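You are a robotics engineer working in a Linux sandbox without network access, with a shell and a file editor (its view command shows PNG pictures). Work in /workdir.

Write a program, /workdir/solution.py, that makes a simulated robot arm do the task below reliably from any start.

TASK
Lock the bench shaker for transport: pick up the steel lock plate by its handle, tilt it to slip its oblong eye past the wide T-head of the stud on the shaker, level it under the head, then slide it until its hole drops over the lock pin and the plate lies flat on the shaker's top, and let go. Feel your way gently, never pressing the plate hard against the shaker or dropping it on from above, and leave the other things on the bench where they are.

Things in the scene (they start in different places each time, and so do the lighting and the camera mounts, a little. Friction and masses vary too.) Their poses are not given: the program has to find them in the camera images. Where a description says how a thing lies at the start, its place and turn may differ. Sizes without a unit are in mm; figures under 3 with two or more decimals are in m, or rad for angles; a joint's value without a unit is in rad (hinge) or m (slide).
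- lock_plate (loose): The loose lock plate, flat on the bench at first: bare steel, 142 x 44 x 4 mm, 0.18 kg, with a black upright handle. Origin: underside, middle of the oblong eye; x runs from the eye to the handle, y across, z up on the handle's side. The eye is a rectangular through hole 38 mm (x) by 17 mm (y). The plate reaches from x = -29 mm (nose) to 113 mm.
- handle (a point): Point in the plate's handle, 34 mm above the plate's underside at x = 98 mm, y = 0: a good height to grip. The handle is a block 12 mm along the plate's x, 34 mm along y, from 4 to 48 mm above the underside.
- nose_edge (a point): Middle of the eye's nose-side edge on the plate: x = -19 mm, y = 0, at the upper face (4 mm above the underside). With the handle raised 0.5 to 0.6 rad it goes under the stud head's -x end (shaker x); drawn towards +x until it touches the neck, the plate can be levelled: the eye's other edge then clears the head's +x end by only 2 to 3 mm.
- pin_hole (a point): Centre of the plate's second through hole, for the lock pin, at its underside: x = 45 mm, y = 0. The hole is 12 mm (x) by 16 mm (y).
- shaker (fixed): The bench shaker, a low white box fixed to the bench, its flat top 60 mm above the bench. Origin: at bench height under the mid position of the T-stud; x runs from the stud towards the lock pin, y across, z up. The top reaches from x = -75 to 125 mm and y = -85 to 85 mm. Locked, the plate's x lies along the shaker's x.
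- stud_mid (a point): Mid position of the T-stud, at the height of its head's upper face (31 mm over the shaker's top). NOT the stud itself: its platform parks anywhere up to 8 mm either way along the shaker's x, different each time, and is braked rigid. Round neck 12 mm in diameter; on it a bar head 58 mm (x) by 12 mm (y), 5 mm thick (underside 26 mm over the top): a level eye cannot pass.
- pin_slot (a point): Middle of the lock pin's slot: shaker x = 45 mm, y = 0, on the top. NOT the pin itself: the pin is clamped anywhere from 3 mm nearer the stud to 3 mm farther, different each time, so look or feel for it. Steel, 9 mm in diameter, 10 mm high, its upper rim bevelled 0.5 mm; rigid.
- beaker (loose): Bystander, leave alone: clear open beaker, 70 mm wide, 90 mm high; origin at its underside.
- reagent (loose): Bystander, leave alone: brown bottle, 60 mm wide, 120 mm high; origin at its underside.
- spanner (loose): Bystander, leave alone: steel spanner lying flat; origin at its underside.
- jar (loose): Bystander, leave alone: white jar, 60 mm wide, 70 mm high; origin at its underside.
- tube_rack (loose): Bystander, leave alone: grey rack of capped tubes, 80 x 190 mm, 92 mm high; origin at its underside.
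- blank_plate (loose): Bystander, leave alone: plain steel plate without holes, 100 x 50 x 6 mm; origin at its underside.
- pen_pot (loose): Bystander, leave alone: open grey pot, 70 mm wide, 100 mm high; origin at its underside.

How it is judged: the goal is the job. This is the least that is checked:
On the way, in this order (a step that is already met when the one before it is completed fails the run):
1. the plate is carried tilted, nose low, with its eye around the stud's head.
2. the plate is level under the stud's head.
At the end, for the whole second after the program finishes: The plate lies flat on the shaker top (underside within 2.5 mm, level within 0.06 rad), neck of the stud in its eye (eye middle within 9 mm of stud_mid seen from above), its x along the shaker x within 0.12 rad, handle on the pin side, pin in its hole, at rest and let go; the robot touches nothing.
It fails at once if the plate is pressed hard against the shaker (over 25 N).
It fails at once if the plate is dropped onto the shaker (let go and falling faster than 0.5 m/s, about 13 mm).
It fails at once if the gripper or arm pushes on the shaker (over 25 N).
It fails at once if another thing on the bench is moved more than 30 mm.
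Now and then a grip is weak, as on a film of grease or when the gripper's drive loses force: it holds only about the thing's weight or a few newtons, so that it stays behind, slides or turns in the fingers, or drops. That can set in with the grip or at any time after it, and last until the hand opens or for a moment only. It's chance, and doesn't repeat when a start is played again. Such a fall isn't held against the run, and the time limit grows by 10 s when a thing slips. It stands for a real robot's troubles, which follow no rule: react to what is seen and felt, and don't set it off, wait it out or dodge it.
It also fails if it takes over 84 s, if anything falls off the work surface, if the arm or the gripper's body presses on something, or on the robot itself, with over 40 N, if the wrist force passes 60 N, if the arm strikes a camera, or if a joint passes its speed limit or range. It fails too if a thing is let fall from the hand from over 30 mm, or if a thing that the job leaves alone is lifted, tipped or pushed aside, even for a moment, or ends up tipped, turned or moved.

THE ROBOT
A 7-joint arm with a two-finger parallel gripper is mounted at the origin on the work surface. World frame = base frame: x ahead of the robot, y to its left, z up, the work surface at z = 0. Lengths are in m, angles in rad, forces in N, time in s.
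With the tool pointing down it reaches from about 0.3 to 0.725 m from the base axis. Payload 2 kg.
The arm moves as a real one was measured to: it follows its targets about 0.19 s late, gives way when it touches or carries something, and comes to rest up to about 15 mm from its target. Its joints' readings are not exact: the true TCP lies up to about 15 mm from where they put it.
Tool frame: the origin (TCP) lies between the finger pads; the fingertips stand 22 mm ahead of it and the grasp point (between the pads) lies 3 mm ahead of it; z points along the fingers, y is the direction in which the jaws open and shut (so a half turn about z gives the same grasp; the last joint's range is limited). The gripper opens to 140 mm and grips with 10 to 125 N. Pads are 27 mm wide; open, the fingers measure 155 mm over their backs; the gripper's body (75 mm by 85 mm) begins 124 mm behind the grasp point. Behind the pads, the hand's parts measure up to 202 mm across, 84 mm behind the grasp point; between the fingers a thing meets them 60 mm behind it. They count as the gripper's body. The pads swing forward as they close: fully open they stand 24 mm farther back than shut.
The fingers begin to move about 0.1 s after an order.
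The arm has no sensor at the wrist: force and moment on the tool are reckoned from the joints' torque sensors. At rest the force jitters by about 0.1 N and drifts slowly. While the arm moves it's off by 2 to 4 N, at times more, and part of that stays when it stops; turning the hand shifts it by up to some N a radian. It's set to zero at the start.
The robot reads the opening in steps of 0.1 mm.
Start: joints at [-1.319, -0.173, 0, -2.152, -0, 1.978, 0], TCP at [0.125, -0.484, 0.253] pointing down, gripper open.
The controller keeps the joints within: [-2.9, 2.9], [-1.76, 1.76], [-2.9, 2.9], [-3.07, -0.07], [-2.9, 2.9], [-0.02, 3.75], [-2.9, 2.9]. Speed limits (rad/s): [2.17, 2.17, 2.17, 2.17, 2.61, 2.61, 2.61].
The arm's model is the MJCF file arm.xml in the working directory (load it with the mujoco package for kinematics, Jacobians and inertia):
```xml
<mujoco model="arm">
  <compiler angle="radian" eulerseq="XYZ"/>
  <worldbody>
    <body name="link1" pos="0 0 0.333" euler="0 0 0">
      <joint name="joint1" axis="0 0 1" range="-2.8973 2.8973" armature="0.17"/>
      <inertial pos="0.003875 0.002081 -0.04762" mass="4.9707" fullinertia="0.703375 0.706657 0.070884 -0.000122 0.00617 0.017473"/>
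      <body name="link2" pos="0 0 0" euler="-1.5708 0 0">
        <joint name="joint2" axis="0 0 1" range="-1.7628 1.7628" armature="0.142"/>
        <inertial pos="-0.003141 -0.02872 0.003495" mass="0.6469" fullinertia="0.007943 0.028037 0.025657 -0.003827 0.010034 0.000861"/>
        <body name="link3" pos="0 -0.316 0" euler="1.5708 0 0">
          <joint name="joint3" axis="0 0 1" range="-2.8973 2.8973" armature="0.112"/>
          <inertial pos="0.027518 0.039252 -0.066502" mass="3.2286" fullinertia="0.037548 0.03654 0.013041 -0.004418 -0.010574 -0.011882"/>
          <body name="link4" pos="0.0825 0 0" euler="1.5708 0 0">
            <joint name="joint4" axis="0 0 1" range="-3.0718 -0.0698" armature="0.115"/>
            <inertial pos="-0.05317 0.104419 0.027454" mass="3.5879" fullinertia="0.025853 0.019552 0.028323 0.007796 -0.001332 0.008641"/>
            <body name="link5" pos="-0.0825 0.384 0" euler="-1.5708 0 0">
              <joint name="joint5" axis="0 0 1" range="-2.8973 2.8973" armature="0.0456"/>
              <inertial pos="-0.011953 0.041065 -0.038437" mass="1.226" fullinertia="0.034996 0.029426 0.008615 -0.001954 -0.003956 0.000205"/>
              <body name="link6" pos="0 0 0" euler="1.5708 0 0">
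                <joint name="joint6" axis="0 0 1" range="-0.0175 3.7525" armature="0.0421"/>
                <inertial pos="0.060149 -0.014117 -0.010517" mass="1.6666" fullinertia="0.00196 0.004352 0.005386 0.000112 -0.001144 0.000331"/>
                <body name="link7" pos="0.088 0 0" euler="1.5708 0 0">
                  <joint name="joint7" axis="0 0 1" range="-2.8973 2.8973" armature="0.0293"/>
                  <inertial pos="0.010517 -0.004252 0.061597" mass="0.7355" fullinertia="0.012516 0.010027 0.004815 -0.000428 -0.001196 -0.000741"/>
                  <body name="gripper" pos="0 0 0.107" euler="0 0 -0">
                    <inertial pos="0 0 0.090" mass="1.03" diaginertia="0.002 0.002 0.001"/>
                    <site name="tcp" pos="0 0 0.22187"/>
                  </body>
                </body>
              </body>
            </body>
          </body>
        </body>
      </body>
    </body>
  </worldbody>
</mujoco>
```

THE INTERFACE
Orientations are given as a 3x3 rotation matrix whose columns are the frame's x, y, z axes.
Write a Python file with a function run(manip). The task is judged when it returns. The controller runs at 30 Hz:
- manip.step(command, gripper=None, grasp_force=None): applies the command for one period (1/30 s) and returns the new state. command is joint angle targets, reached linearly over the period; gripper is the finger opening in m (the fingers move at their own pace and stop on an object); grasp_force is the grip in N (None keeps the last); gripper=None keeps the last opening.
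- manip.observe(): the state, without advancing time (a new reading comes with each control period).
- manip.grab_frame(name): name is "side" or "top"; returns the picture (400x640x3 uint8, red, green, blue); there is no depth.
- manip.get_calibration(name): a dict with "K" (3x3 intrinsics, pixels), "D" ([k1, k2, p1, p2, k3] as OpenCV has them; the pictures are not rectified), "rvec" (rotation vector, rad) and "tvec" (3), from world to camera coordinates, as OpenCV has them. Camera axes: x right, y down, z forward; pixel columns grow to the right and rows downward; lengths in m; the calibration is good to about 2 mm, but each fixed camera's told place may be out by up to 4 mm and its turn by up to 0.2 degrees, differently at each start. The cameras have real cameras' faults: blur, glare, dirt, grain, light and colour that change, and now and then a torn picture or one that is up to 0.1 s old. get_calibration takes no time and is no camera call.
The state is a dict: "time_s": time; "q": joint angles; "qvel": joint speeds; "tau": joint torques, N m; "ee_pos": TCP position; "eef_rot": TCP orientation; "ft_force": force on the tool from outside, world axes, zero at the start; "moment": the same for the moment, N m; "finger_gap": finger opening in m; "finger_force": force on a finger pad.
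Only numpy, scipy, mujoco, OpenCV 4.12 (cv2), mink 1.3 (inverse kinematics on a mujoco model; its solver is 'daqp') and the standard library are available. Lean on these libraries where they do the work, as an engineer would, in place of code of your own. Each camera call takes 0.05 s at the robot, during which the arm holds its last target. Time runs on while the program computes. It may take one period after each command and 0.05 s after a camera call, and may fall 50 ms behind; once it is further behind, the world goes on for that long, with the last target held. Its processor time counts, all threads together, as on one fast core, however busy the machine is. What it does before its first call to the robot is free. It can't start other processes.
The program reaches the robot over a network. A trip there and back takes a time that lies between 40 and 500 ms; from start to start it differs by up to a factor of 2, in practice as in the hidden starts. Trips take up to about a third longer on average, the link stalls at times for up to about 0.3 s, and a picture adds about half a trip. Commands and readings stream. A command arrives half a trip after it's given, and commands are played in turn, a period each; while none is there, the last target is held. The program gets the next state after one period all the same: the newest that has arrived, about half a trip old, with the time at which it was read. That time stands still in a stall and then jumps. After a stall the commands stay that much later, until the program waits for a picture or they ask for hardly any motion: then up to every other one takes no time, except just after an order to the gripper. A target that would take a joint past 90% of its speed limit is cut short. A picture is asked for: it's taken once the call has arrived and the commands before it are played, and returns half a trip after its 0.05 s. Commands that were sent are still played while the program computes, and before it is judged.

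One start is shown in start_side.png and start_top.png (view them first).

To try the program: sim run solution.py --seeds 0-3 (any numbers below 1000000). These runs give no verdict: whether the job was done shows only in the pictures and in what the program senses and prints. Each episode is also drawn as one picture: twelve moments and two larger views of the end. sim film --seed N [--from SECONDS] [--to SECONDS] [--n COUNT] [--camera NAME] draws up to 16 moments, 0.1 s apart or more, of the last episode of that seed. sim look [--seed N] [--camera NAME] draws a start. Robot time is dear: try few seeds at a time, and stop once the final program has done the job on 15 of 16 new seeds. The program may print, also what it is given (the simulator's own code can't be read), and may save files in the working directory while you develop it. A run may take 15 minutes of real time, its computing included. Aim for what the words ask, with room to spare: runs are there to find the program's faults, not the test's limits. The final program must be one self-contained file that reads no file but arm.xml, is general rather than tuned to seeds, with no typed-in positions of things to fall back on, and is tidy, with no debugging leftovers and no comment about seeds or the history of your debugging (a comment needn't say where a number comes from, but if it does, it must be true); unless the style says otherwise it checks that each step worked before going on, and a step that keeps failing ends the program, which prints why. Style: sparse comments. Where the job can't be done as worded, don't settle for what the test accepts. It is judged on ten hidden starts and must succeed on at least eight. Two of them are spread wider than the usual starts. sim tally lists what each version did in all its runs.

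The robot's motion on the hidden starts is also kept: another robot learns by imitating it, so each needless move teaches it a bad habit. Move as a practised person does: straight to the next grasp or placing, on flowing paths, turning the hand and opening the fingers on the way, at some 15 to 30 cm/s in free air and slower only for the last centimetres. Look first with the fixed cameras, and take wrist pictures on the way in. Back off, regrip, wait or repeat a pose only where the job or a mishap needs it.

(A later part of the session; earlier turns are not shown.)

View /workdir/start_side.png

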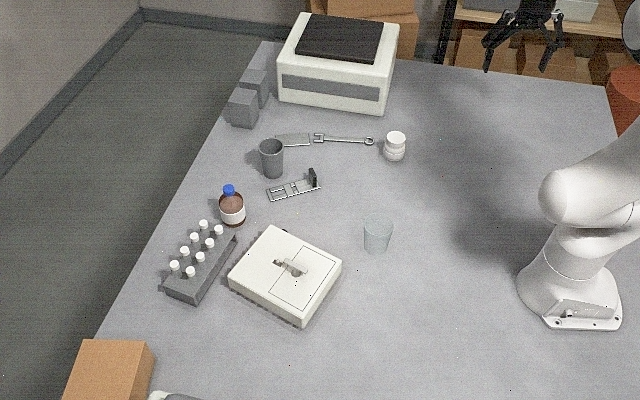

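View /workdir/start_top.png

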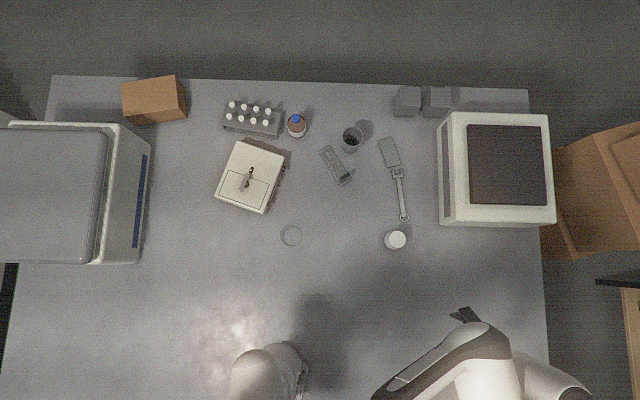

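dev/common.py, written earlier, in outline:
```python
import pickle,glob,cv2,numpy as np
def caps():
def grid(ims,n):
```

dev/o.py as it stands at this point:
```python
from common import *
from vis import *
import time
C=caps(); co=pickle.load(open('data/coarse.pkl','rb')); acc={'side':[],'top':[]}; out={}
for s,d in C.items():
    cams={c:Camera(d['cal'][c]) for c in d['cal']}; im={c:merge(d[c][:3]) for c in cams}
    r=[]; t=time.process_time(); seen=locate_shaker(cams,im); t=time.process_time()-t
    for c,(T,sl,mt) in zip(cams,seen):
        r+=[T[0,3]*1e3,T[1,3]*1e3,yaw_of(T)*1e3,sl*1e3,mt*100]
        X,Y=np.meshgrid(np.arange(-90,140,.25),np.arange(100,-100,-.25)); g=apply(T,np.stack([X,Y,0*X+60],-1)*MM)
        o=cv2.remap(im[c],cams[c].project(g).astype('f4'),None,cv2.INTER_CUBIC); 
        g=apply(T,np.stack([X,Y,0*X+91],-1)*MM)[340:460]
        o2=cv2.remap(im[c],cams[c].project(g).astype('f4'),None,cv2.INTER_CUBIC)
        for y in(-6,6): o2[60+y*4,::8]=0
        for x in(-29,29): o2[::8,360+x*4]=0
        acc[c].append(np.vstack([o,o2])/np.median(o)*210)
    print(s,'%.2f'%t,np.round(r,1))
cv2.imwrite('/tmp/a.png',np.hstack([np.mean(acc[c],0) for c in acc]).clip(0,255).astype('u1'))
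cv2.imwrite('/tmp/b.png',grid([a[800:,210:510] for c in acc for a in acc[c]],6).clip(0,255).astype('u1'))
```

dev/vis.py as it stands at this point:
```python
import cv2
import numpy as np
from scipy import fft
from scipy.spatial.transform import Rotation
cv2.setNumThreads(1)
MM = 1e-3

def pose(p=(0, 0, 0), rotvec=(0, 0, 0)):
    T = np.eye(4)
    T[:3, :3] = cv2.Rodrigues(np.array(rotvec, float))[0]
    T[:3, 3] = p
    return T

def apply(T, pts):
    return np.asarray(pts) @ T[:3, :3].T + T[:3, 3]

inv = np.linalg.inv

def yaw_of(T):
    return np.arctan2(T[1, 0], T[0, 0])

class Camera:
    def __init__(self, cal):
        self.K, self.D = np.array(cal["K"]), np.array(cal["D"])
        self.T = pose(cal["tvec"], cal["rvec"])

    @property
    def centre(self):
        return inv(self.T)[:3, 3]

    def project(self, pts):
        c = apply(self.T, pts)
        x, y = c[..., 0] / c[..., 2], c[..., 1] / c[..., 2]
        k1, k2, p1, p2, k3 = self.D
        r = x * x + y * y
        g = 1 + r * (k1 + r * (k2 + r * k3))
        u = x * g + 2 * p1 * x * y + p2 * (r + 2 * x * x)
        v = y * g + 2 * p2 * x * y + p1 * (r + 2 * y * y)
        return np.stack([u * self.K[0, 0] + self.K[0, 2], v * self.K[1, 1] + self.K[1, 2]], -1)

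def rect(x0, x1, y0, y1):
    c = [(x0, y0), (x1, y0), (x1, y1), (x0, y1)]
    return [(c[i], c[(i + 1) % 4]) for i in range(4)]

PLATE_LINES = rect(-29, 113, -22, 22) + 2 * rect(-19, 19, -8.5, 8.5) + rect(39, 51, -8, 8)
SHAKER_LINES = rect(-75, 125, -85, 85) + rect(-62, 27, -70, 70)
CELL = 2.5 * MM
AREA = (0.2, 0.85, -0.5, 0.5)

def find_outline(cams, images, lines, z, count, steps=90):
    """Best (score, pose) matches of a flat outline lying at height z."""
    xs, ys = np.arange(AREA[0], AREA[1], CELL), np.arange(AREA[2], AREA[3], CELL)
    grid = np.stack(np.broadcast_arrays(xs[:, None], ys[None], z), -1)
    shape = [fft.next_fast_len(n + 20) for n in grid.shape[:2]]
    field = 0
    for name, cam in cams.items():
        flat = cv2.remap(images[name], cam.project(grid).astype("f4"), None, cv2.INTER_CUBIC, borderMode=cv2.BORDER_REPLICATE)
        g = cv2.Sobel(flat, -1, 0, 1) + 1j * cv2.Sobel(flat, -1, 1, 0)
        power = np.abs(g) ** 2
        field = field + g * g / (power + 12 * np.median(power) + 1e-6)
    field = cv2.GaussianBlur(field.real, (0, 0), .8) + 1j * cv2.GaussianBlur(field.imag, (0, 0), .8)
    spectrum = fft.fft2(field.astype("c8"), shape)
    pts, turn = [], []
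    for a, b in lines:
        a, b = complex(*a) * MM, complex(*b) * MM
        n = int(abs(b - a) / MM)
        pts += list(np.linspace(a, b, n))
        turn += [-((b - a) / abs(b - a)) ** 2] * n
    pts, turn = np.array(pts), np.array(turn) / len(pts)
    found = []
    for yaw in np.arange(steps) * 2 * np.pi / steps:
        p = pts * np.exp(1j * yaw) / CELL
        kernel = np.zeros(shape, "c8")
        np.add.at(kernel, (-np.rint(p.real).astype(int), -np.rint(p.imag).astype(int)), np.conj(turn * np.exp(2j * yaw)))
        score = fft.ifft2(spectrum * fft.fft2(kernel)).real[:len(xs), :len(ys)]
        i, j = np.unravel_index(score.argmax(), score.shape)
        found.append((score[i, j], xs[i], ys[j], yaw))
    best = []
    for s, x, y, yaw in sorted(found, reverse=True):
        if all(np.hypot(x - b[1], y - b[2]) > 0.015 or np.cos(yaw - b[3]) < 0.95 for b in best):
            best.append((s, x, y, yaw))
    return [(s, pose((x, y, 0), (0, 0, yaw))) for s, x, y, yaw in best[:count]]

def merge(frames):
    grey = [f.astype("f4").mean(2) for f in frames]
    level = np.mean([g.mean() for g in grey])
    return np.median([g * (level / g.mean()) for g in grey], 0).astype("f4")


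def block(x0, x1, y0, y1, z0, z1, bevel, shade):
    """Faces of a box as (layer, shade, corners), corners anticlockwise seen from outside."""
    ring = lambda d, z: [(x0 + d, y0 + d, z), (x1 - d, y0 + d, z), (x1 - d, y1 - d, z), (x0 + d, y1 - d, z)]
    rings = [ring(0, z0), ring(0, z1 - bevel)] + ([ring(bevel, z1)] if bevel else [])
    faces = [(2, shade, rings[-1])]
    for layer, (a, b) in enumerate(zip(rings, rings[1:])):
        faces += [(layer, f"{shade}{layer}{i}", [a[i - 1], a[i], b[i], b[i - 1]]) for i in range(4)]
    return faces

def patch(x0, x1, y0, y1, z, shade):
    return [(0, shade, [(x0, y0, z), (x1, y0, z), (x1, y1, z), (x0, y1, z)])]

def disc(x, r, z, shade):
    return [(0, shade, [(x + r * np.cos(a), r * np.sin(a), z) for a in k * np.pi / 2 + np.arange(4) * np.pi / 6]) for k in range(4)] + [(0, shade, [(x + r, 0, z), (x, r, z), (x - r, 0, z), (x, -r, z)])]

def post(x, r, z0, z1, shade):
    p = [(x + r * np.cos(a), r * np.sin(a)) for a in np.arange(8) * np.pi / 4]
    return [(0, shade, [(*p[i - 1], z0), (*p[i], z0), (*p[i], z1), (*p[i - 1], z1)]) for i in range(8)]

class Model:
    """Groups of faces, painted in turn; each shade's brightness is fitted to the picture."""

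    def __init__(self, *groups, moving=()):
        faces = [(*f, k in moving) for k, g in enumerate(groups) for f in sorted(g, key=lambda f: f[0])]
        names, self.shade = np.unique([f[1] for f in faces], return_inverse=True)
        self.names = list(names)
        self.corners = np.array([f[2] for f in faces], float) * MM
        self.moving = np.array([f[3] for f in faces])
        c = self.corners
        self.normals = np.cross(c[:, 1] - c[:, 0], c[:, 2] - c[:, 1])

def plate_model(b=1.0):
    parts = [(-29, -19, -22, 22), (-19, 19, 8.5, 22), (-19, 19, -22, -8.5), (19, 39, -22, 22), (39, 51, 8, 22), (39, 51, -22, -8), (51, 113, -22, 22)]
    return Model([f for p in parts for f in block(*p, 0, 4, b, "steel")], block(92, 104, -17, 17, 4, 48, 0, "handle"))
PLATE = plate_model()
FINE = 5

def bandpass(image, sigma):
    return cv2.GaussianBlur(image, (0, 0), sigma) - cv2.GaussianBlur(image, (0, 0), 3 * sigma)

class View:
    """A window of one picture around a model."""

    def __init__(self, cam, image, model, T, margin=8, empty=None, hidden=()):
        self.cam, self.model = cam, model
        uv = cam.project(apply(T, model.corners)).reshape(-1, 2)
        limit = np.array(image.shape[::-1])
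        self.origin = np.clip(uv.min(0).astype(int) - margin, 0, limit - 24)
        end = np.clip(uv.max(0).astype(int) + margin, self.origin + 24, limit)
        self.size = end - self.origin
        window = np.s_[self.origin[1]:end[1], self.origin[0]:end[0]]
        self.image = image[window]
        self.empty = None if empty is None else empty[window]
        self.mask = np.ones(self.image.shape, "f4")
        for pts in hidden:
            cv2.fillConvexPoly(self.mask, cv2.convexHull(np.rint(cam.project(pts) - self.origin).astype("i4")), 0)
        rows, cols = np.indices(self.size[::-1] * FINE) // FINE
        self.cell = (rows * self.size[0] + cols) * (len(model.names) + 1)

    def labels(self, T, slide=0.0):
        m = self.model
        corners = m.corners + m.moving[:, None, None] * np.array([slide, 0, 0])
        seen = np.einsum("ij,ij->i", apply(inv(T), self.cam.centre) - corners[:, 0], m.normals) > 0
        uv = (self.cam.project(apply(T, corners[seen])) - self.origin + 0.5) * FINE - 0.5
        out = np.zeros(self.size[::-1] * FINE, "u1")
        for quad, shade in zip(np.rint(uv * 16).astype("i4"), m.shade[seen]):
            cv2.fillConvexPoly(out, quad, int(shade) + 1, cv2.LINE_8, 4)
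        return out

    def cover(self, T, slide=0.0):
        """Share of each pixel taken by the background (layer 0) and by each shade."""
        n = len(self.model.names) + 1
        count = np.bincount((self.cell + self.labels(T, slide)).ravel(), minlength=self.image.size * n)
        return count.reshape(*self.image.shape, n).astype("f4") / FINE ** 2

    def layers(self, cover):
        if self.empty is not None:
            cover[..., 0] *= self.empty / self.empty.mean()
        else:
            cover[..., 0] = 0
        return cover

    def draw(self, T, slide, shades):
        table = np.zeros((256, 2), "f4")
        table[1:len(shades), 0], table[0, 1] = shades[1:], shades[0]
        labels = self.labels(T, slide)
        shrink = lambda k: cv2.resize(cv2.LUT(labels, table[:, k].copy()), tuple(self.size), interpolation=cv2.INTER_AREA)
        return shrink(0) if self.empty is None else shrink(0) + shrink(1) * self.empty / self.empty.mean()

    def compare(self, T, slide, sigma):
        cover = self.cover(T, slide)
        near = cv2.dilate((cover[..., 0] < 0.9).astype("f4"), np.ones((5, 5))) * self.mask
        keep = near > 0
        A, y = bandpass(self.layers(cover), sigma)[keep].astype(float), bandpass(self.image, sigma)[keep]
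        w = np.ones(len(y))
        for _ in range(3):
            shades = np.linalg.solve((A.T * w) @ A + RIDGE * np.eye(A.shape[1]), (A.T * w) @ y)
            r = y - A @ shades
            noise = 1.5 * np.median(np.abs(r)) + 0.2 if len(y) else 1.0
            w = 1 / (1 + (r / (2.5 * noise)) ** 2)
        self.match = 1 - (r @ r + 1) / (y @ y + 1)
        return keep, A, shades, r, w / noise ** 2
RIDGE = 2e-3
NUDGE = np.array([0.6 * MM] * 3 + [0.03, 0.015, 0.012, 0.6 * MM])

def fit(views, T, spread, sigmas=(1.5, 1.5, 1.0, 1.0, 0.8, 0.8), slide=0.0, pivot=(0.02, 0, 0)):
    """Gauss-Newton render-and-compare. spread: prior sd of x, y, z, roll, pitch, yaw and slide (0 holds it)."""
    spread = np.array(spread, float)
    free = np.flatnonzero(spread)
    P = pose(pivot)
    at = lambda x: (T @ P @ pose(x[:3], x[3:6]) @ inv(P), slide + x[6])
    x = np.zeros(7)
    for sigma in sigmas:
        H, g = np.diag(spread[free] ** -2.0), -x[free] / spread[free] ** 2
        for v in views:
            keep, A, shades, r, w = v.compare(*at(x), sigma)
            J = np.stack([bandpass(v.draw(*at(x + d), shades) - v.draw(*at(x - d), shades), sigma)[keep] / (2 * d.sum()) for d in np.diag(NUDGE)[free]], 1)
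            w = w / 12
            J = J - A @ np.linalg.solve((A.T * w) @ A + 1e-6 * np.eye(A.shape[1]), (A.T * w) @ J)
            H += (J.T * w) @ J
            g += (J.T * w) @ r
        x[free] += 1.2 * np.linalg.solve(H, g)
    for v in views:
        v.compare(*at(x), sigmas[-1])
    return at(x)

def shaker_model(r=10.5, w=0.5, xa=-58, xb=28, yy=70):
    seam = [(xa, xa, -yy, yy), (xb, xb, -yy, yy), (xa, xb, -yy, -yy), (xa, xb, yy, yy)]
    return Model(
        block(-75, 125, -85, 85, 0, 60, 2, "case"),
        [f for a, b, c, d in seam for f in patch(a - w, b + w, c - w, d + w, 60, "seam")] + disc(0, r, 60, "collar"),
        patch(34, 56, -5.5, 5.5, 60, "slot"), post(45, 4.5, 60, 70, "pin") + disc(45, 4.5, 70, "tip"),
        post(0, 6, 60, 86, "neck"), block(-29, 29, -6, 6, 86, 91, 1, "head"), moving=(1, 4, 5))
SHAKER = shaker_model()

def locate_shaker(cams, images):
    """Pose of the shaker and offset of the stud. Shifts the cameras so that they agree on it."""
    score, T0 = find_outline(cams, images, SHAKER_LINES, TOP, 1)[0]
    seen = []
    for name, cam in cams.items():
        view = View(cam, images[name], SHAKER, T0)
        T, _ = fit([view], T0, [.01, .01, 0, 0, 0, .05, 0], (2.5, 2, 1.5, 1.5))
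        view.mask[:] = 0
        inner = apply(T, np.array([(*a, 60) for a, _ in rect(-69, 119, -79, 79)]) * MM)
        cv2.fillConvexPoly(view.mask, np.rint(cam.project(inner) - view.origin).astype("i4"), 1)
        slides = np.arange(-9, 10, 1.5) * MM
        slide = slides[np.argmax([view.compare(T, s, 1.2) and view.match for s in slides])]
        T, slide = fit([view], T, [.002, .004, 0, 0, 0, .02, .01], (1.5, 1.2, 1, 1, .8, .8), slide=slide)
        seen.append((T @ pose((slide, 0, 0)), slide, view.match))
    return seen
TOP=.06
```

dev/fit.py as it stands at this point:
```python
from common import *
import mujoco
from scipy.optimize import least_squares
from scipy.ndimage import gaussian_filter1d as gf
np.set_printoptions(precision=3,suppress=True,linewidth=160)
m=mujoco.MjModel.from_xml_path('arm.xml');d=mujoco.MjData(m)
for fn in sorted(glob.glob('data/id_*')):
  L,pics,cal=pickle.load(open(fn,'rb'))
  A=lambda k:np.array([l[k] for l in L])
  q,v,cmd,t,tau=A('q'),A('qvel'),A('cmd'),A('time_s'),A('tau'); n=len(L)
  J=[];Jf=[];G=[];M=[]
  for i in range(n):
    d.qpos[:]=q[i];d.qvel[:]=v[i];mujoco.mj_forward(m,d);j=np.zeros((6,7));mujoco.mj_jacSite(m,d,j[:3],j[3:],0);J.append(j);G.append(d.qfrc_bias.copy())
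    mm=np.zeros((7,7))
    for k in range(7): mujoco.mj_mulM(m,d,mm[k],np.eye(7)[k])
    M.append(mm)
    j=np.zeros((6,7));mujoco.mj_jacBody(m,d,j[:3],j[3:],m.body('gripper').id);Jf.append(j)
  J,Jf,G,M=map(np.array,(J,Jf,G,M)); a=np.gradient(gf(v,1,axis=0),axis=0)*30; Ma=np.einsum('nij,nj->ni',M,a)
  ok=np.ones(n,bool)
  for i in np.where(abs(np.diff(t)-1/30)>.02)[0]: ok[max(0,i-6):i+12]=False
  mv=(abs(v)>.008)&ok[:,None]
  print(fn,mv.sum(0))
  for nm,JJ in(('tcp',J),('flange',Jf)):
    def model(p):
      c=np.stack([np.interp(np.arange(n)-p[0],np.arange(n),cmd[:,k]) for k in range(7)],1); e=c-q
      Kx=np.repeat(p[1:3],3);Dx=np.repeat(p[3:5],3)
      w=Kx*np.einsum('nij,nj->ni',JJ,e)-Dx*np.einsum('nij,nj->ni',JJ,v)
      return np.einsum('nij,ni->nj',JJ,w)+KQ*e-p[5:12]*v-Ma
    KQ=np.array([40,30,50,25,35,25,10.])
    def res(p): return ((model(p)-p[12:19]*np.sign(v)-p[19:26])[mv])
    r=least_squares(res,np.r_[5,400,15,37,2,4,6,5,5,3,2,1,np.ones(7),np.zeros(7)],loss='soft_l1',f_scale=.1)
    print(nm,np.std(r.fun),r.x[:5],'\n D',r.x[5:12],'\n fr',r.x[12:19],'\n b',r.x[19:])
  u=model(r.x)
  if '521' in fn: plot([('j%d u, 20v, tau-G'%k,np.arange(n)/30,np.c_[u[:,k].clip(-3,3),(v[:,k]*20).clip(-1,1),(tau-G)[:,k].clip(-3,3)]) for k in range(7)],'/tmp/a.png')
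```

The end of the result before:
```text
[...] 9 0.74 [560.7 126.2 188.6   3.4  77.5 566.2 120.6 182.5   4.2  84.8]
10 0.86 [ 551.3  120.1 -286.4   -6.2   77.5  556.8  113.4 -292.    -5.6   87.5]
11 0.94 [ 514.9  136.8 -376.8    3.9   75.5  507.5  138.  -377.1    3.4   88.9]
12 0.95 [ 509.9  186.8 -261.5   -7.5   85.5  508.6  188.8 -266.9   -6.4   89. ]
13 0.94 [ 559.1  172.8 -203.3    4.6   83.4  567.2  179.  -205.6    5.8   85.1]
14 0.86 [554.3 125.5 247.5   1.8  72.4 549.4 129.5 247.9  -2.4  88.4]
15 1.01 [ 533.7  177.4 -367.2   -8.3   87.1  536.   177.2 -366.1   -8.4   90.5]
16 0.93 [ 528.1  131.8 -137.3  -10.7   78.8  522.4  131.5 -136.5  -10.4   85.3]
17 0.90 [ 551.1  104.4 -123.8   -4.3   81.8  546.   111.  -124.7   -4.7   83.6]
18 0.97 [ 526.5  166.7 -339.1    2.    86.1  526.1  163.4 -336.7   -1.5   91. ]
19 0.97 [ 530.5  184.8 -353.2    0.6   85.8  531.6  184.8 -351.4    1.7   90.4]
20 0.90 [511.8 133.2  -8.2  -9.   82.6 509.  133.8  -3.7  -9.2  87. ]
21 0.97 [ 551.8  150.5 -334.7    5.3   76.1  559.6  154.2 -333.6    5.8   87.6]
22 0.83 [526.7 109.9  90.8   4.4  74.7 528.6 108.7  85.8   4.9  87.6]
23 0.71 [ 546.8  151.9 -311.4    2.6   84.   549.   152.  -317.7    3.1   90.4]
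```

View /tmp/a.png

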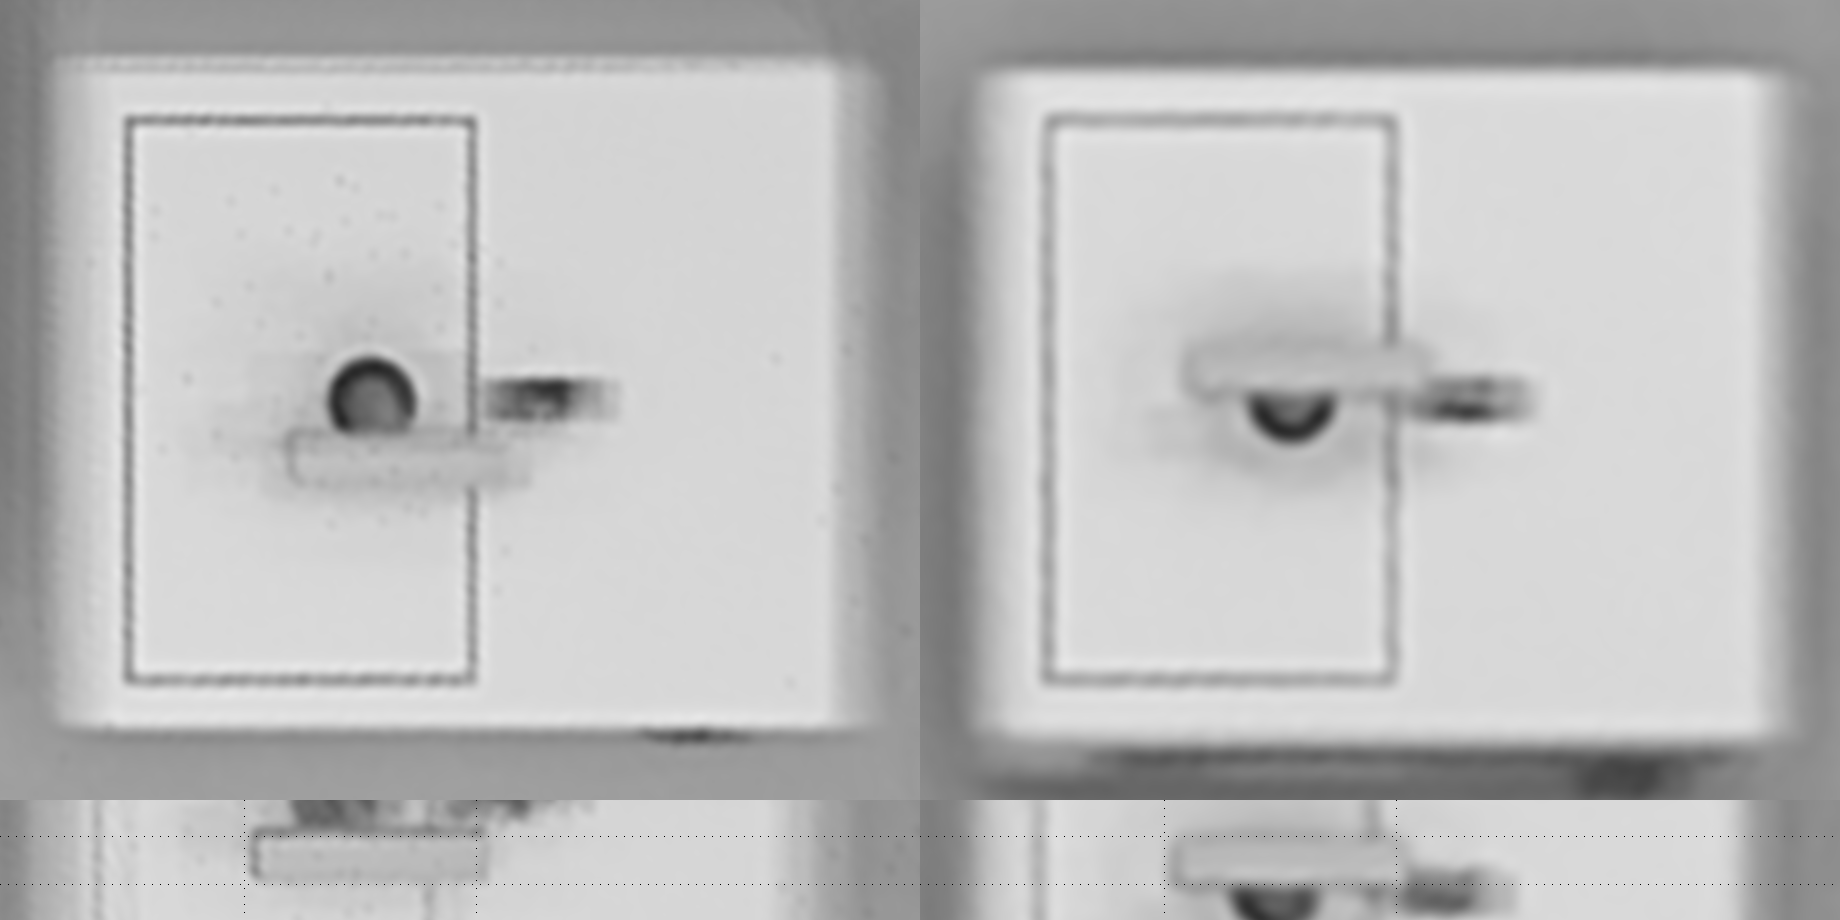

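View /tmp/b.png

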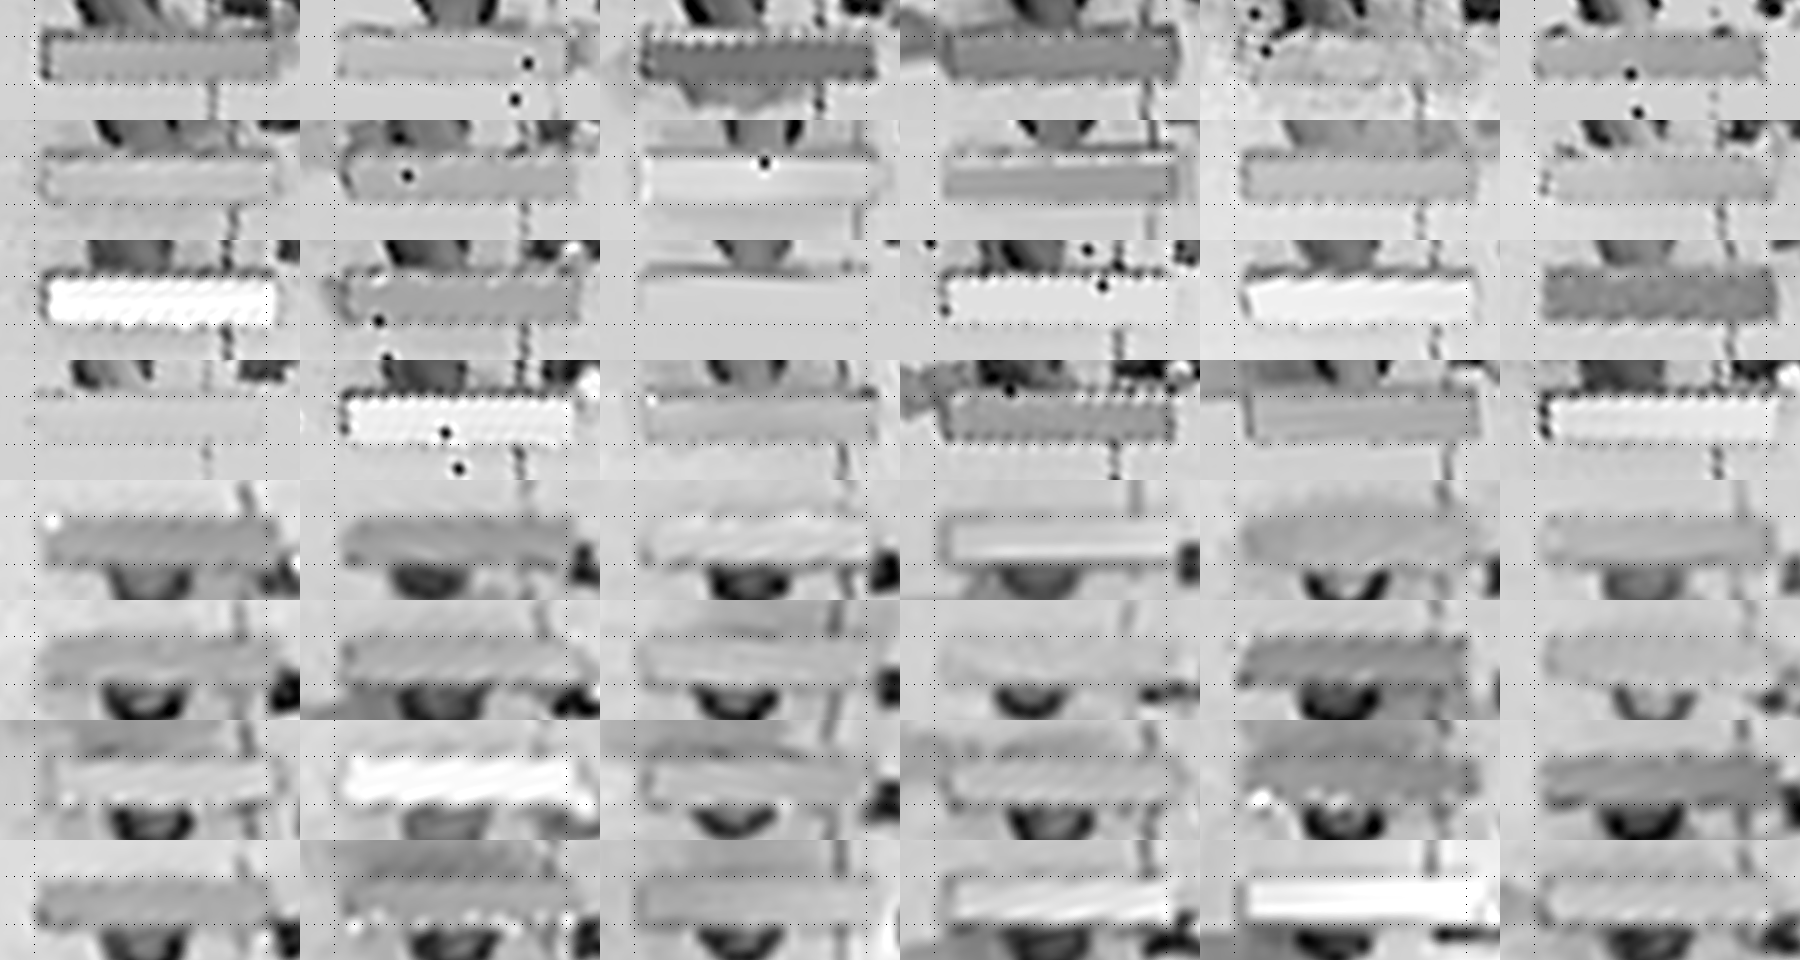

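```bash
cd /workdir; sed -i 's/xa=-58, xb=28/xa=-60.5, xb=25.5/' dev/vis.py
cat > dev/o.py <<'E'
from common import *
from vis import *
C=caps(); co=pickle.load(open('data/coarse.pkl','rb')); ims=[]
def circle(r): 
    p=[(r*np.cos(a),r*np.sin(a)) for a in np.arange(12)*np.pi/6]; return [(p[i-1],p[i]) for i in range(12)]
for s,d in C.items():
    cams={c:Camera(d['cal'][c]) for c in d['cal']}; im={c:merge(d[c][:3]) for c in cams}
    T=co[s][1]; vs=[View(cams[c],im[c],PLATE,T) for c in cams]; 
    Ts=[fit([v],T,[.01,.01,0,0,0,.1,0],(2,2,1.5,1.5,1,1,.8))[0] for v in vs]
    H=T@pose((.098,0,0)); o='%d m %.2f %.2f dyaw %.3f r %.3f'%(s,vs[0].match,vs[1].match,yaw_of(inv(Ts[0])@Ts[1]),np.hypot(*H[:2,3]))
    v=d['top'][0][:,:,::-1].copy()
    for nm,r,z in(('pot',34,.1),('jar',28,.07),('cap',14,.12),('beak',35,.09)):
        sc,B=find_outline(cams,im,circle(r),z,1,1)[0]
        o+=' | %s %.2f (%.2f %.2f) %s'%(nm,sc,B[0,3],B[1,3],np.round(apply(inv(H),B[:3,3])[:2]*1e3))
        cv2.putText(v,nm[0],tuple(cams['top'].project(B[:3,3]+[0,0,z]).astype(int)),0,.5,(0,0,255))
    print(o); ims.append(v[80:290,180:450])
cv2.imwrite('/tmp/a.png',grid(ims,6))
E
python dev/o.py
```

View /tmp/a.png

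```text
0 m 0.80 0.69 dyaw 0.022 r 0.704 | pot 1.03 (0.75 -0.23) [81. 13.] | jar 1.24 (0.39 -0.34) [ -96. -311.] | cap 0.77 (0.77 0.09) [-127.  260.] | beak 0.92 (0.75 -0.24) [84. 13.]
1 m 0.68 0.89 dyaw 0.005 r 0.660 | pot 1.20 (0.74 -0.17) [ 71. -70.] | jar 1.17 (0.37 -0.34) [-333.  -68.] | cap 0.51 (0.46 -0.39) [-276. -153.] | beak 0.86 (0.38 -0.04) [-203.  200.]
2 m 0.79 0.75 dyaw -0.003 r 0.563 | pot 1.06 (0.78 -0.19) [ -93. -227.] | jar 1.22 (0.40 -0.39) [-306.  145.] | cap 0.70 (0.72 -0.11) [ -20. -160.] | beak 1.03 (0.79 -0.19) [ -97. -233.]
3 m 0.83 0.65 dyaw -0.014 r 0.564 | pot 1.27 (0.73 -0.19) [ 132. -147.] | jar 1.33 (0.37 -0.40) [-267.  -18.] | cap 0.66 (0.68 -0.07) [189. -34.] | beak 1.10 (0.73 -0.20) [ 129. -152.]
4 m 0.79 0.84 dyaw 0.001 r 0.704 | pot 0.85 (0.78 -0.17) [-44.  96.] | jar 1.24 (0.36 -0.33) [ 186. -285.] | cap 0.49 (0.77 0.06) [-267.   49.] | beak 0.67 (0.37 -0.32) [ 176. -284.]
5 m 0.82 0.64 dyaw -0.001 r 0.543 | pot 1.21 (0.73 -0.21) [ -15. -217.] | jar 1.11 (0.35 -0.35) [-169.  158.] | cap 0.79 (0.75 -0.12) [  75. -239.] | beak 1.16 (0.73 -0.22) [ -20. -220.]
6 m 0.78 0.89 dyaw 0.011 r 0.519 | pot 0.86 (0.74 -0.26) [  -8. -293.] | jar 1.19 (0.36 -0.33) [-67.  94.] | cap 0.54 (0.73 0.07) [ 320. -287.] | beak 0.75 (0.39 -0.02) [239.  48.]
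7 m 0.76 0.79 dyaw -0.007 r 0.660 | pot 1.28 (0.79 -0.22) [ -48. -202.] | jar 1.28 (0.38 -0.36) [-408.   31.] | cap 0.91 (0.74 -0.11) [  4. -94.] | beak 1.30 (0.79 -0.23) [ -51. -211.]
8 m 0.82 0.90 dyaw 0.009 r 0.629 | pot 1.32 (0.76 -0.19) [200.  -7.] | jar 1.26 (0.34 -0.39) [-263.  -20.] | cap 0.71 (0.69 -0.10) [174. 101.] | beak 0.97 (0.76 -0.20) [202. -16.]
9 m 0.83 0.80 dyaw -0.004 r 0.578 | pot 0.85 (0.79 -0.22) [128. 203.] | jar 1.01 (0.40 -0.36) [ 146. -211.] | cap 0.69 (0.81 0.08) [-149.  311.] | beak 1.00 (0.79 -0.23) [137. 205.]
10 m 0.84 0.70 dyaw -0.011 r 0.485 | pot 0.93 (0.78 -0.21) [ 15. 325.] | jar 1.25 (0.36 -0.36) [231. -66.] | cap 0.67 (0.70 -0.05) [-131.  215.] | beak 1.10 (0.79 -0.22) [ 21. 331.]
11 m 0.84 0.92 dyaw 0.014 r 0.553 | pot 1.02 (0.78 -0.23) [-171. -201.] | jar 0.78 (0.72 -0.08) [ -20. -237.] | cap 0.54 (0.72 0.04) [  83. -303.] | beak 0.78 (0.78 -0.23) [-177. -203.]
12 m 0.92 0.72 dyaw -0.019 r 0.611 | pot 1.34 (0.76 -0.17) [ 94. 154.] | jar 1.32 (0.42 -0.39) [  75. -253.] | cap 0.69 (0.69 -0.07) [-36. 154.] | beak 0.95 (0.77 -0.18) [ 97. 155.]
13 m 0.88 0.80 dyaw 0.016 r 0.529 | pot 0.98 (0.73 -0.17) [ 175. -144.] | jar 0.90 (0.35 -0.35) [-244.  -92.] | cap 0.67 (0.74 -0.08) [227. -70.] | beak 0.78 (0.73 -0.18) [ 169. -152.]
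14 m 0.88 0.93 dyaw 0.001 r 0.640 | pot 1.23 (0.78 -0.19) [ 112. -131.] | jar 1.18 (0.40 -0.40) [-286.   46.] | cap 0.92 (0.74 -0.11) [149. -52.] | beak 1.05 (0.79 -0.20) [ 111. -138.]
15 m 0.95 0.95 dyaw 0.000 r 0.629 | pot 1.25 (0.77 -0.21) [179. -70.] | jar 1.43 (0.42 -0.37) [-208.  -20.] | cap 1.01 (0.70 -0.06) [193.  93.] | beak 1.22 (0.77 -0.21) [179. -76.]
16 m 0.75 0.82 dyaw -0.006 r 0.705 | pot 1.10 (0.77 -0.23) [40. 98.] | jar 1.17 (0.41 -0.35) [ 221. -241.] | cap 0.57 (0.66 -0.09) [-79. -35.] | beak 0.94 (0.78 -0.23) [ 44. 104.]
17 m 0.64 0.82 dyaw -0.019 r 0.478 | pot 0.93 (0.78 -0.17) [-439.   12.] | jar 0.99 (0.69 -0.09) [-384.  -90.] | cap 0.45 (0.67 -0.01) [-388. -182.] | beak 0.76 (0.78 -0.17) [-442.   13.]
18 m 0.49 0.89 dyaw 0.002 r 0.502 | pot 0.93 (0.78 -0.21) [ 167. -255.] | jar 0.98 (0.39 -0.34) [-218. -108.] | cap 0.68 (0.75 0.08) [329. -16.] | beak 0.96 (0.45 -0.04) [15. 84.]
19 m 0.83 0.83 dyaw -0.009 r 0.594 | pot 1.30 (0.72 -0.22) [ -24. -163.] | jar 1.48 (0.41 -0.33) [-225.   98.] | cap 0.88 (0.76 -0.12) [  79. -163.] | beak 1.15 (0.73 -0.22) [ -28. -167.]
20 m 0.93 0.85 dyaw -0.003 r 0.568 | pot 1.24 (0.77 -0.22) [ 164. -180.] | jar 1.22 (0.38 -0.35) [-254. -167.] | cap 0.73 (0.72 -0.11) [153. -57.] | beak 0.92 (0.78 -0.23) [ 167. -187.]
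21 m 0.72 0.80 dyaw -0.006 r 0.676 | pot 0.95 (0.79 -0.21) [-212.  157.] | jar 0.98 (0.39 -0.36) [  52. -172.] | cap 0.57 (0.70 -0.09) [-302.   39.] | beak 0.91 (0.79 -0.21) [-212.  165.]
22 m 0.86 0.88 dyaw 0.017 r 0.670 | pot 1.27 (0.78 -0.18) [ 14. 220.] | jar 1.30 (0.35 -0.38) [ -91. -243.] | cap 0.85 (0.74 -0.07) [-99. 255.] | beak 1.19 (0.78 -0.19) [ 19. 219.]
23 m 0.78 0.90 dyaw -0.017 r 0.591 | pot 1.26 (0.75 -0.17) [ 112. -140.] | jar 1.46 (0.34 -0.33) [-279.   52.] | cap 0.85 (0.73 -0.07) [177. -59.] | beak 1.23 (0.75 -0.18) [ 108. -147.]
```

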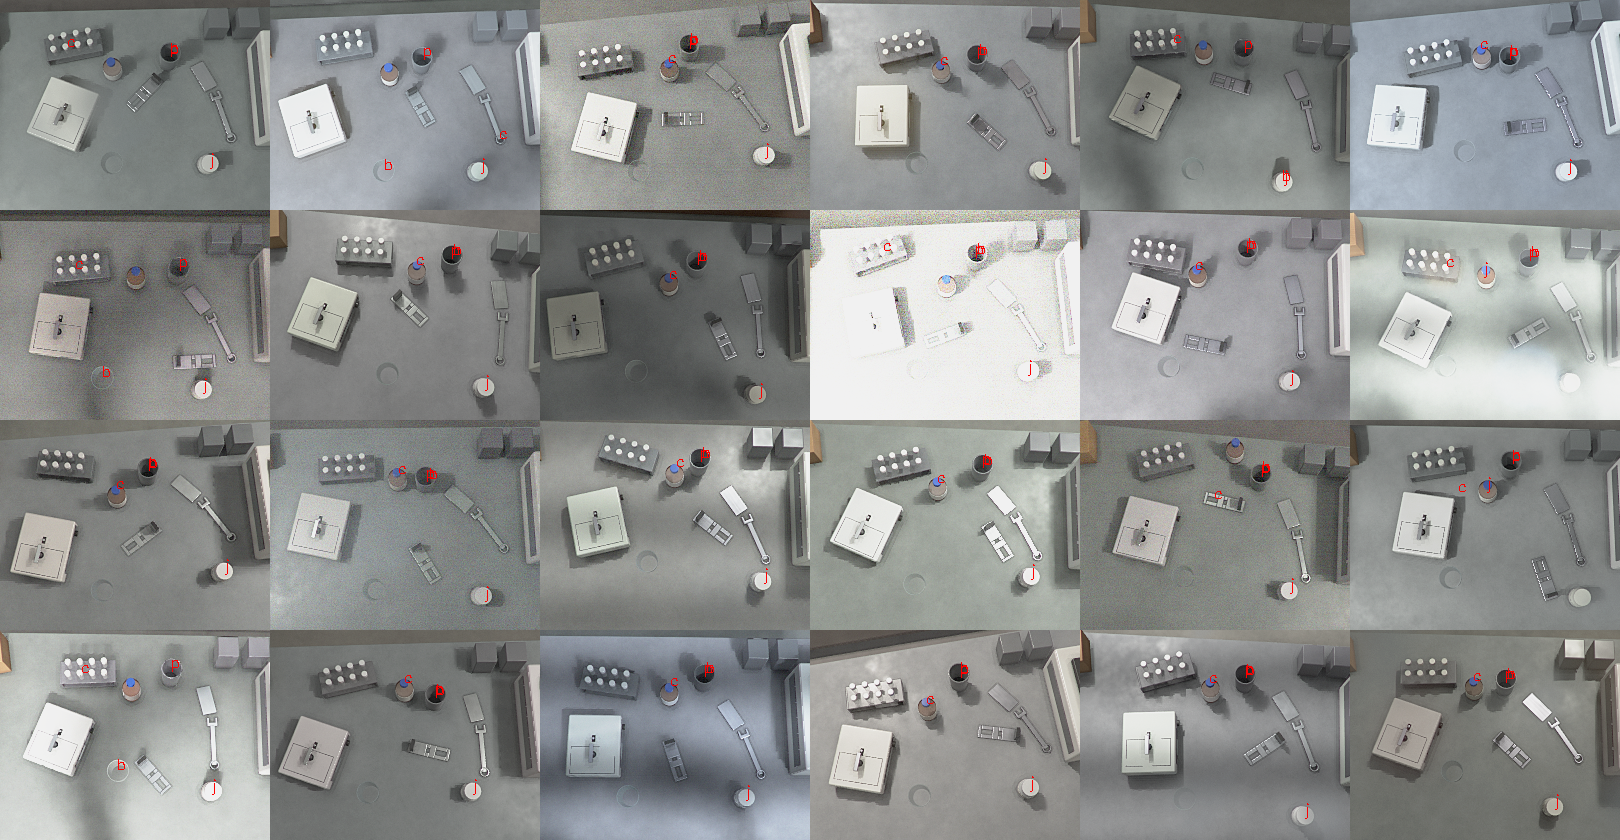

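```bash
cd /workdir; cat > dev/fit2.py <<'E'
from common import *
import mujoco,sys
from scipy.optimize import least_squares
from scipy.ndimage import gaussian_filter1d as gf
np.set_printoptions(precision=3,suppress=True,linewidth=160)
m=mujoco.MjModel.from_xml_path('arm.xml');d=mujoco.MjData(m)
L,pics,cal=pickle.load(open('data/id_530347.pkl','rb'))
A=lambda k:np.array([l[k] for l in L])
q,v,cmd,t=A('q'),A('qvel'),A('cmd'),A('time_s'); n=len(L)
J=[];G=[];M=[];Cor=[]
for i in range(n):
    d.qpos[:]=q[i];d.qvel[:]=0;mujoco.mj_forward(m,d);G.append(d.qfrc_bias.copy())
    mm=np.zeros((7,7))
    for k in range(7): mujoco.mj_mulM(m,d,mm[k],np.eye(7)[k])
    M.append(mm); j=np.zeros((6,7));mujoco.mj_jacBody(m,d,j[:3],j[3:],m.body('gripper').id);J.append(j)
J,G,M=map(np.array,(J,G,M)); a=np.gradient(gf(v,1,axis=0),axis=0)*30; Ma=np.einsum('nij,nj->ni',M,a)
ok=np.ones(n,bool)
for i in np.where(abs(np.diff(t)-1/30)>.02)[0]: ok[max(0,i-6):i+12]=False
mv=(abs(v)>.006)&ok[:,None]
KQ=np.array([40,30,50,25,35,25,10.]);DQ=np.array([4,6,5,5,3,2,1.])
def U(p):
    c=np.stack([np.interp(np.arange(n)-p[0],np.arange(n),cmd[:,k]) for k in range(7)],1); e=c-q
    w=np.repeat(p[1:3],3)*np.einsum('nij,nj->ni',J,e)-np.repeat(p[3:5],3)*np.einsum('nij,nj->ni',J,v)
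    return np.einsum('nij,ni->nj',J,w)+KQ*e-DQ*v-Ma
for fix in (0,1):
  def res(p): return np.r_[(U(p)-p[5:12]*v-p[12:19]*np.sign(v)-p[19:26]-p[26:33]*G)[mv],fix*10*(p[1:5]-[400,15,37,2]),p[26:33]*.5,p[5:12]*.3]
  r=least_squares(res,np.r_[4.5,400,15,37,2,np.zeros(7),np.ones(7),np.zeros(14)],loss='soft_l1',f_scale=.05);p=r.x
  print(np.std(r.fun),p[:5],'\n D',p[5:12],'\n fr',p[12:19],'\n b',p[19:26],'\n g',p[26:])
u=U(p)
for k in range(7):
    print(k,[ '%.2f'%np.median(u[ok&(v[:,k]>a)&(v[:,k]<b),k]) if (ok&(v[:,k]>a)&(v[:,k]<b)).sum()>2 else '-' for a,b in zip([-3,-.3,-.1,-.03,.004,.03,.1,.3],[-.3,-.1,-.03,-.004,.03,.1,.3,3])])
E
python dev/fit2.py
cat > dev/o.py <<'E'
from common import *
from vis import *
C=caps()
for s in C: print(s,[[int(f.mean()) for f in C[s][c]] for c in('side','top')],[round(float((C[s][c][0].min(2)>250).mean()),2) for c in('side','top')])
ims=[]
for fn in sorted(glob.glob('data/id_*')):
  L,pics,cal=pickle.load(open(fn,'rb'))
  for s,p in pics:
    cam=Camera(cal['side']); T=np.eye(4);T[:3,:3]=s['eef_rot'];T[:3,3]=s['ee_pos'];g=s['finger_gap']/2
    c=cam.project(apply(T,[0,0,-.04])).astype(int)-[50,50]; im=cv2.resize(p['side'][c[1]:c[1]+100,c[0]:c[0]+100,::-1],None,fx=5,fy=5,interpolation=cv2.INTER_CUBIC)
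    for sg in(-1,1):
      for x in(-.0135,.0135):
        P=[(x,sg*g,.022),(x,sg*g,-.043),(x,sg*(g+.031),-.06)]
        cv2.polylines(im,[((cam.project(apply(T,P))-c+.5)*5).astype('i4')],False,(0,0,255))
    ims.append(im)
cv2.imwrite('/tmp/a.png',grid(ims,3))
E
python dev/o.py
```

View /tmp/a.png

```text
0.09635069899751729 [  4.551 369.679  13.581  36.209   2.044] 
 D [ 1.107  1.835 -0.025  1.376  0.892  0.408  0.295] 
 fr [0.752 1.03  0.252 0.93  1.21  0.638 0.392] 
 b [ 0.113 -1.088 -0.262  3.042  0.083 -0.537  0.037] 
 g [-0.     0.002  0.137 -0.105  0.097  0.298 -1.591]
0.1048158446966471 [  4.761 400.     14.999  37.      2.009] 
 D [ 0.72   2.025 -0.031  1.118  0.684  0.237  0.248] 
 fr [0.78  1.067 0.237 0.974 1.201 0.655 0.403] 
 b [ 0.116 -1.249 -0.285  3.215  0.178 -0.763  0.047] 
 g [-0.    -0.001  0.177 -0.11  -0.02   0.387 -1.41 ]
0 ['-', '-', '-0.71', '-0.67', '0.92', '0.73', '0.98', '1.31']
1 ['-', '-2.55', '-2.43', '-2.36', '-0.16', '-0.06', '0.29', '-']
2 ['-', '-', '-', '-0.56', '-0.08', '-', '-', '-']
3 ['-0.87', '-0.55', '-0.41', '-0.18', '1.78', '1.81', '1.80', '2.08']
4 ['-1.46', '-1.15', '-1.08', '-1.06', '1.38', '1.41', '1.51', '1.69']
5 ['-0.46', '-0.37', '-0.35', '-0.33', '1.01', '0.79', '0.86', '1.07']
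6 ['-0.43', '-0.39', '-0.38', '-0.30', '0.51', '0.52', '0.50', '0.67']
0 [[137, 136, 136, 136], [110, 92, 114, 114]] [0.0, 0.0]
1 [[162, 162, 162, 162], [146, 126, 141, 141]] [0.02, 0.0]
2 [[135, 136, 135, 138], [134, 130, 129, 92]] [0.0, 0.0]
3 [[111, 111, 111, 111], [123, 110, 110, 141]] [0.0, 0.0]
4 [[103, 102, 102, 102], [111, 111, 111, 111]] [0.0, 0.0]
5 [[186, 186, 187, 186], [146, 146, 146, 154]] [0.04, 0.0]
6 [[149, 150, 150, 152], [120, 120, 107, 120]] [0.01, 0.0]
7 [[161, 162, 160, 160], [110, 125, 110, 110]] [0.0, 0.0]
8 [[136, 136, 136, 136], [76, 98, 99, 99]] [0.0, 0.0]
9 [[139, 139, 139, 140], [206, 163, 163, 178]] [0.0, 0.0]
10 [[112, 115, 114, 112], [141, 121, 156, 121]] [0.0, 0.0]
11 [[155, 158, 155, 153], [181, 179, 170, 165]] [0.01, 0.0]
12 [[118, 118, 120, 121], [115, 124, 103, 117]] [0.0, 0.0]
13 [[103, 102, 102, 102], [113, 138, 118, 128]] [0.0, 0.0]
14 [[167, 167, 167, 166], [119, 163, 119, 113]] [0.02, 0.0]
15 [[126, 126, 125, 126], [142, 97, 122, 107]] [0.0, 0.0]
16 [[132, 131, 132, 132], [113, 113, 112, 153]] [0.0, 0.0]
17 [[134, 134, 134, 134], [116, 118, 118, 150]] [0.0, 0.0]
18 [[197, 197, 197, 198], [177, 154, 163, 187]] [0.03, 0.0]
19 [[126, 126, 126, 125], [104, 125, 126, 104]] [0.0, 0.0]
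20 [[108, 108, 108, 108], [119, 88, 142, 120]] [0.0, 0.0]
21 [[137, 137, 138, 137], [120, 113, 111, 82]] [0.0, 0.0]
22 [[139, 139, 139, 139], [116, 117, 116, 117]] [0.0, 0.0]
23 [[132, 132, 133, 133], [99, 104, 110, 104]] [0.0, 0.0]
```

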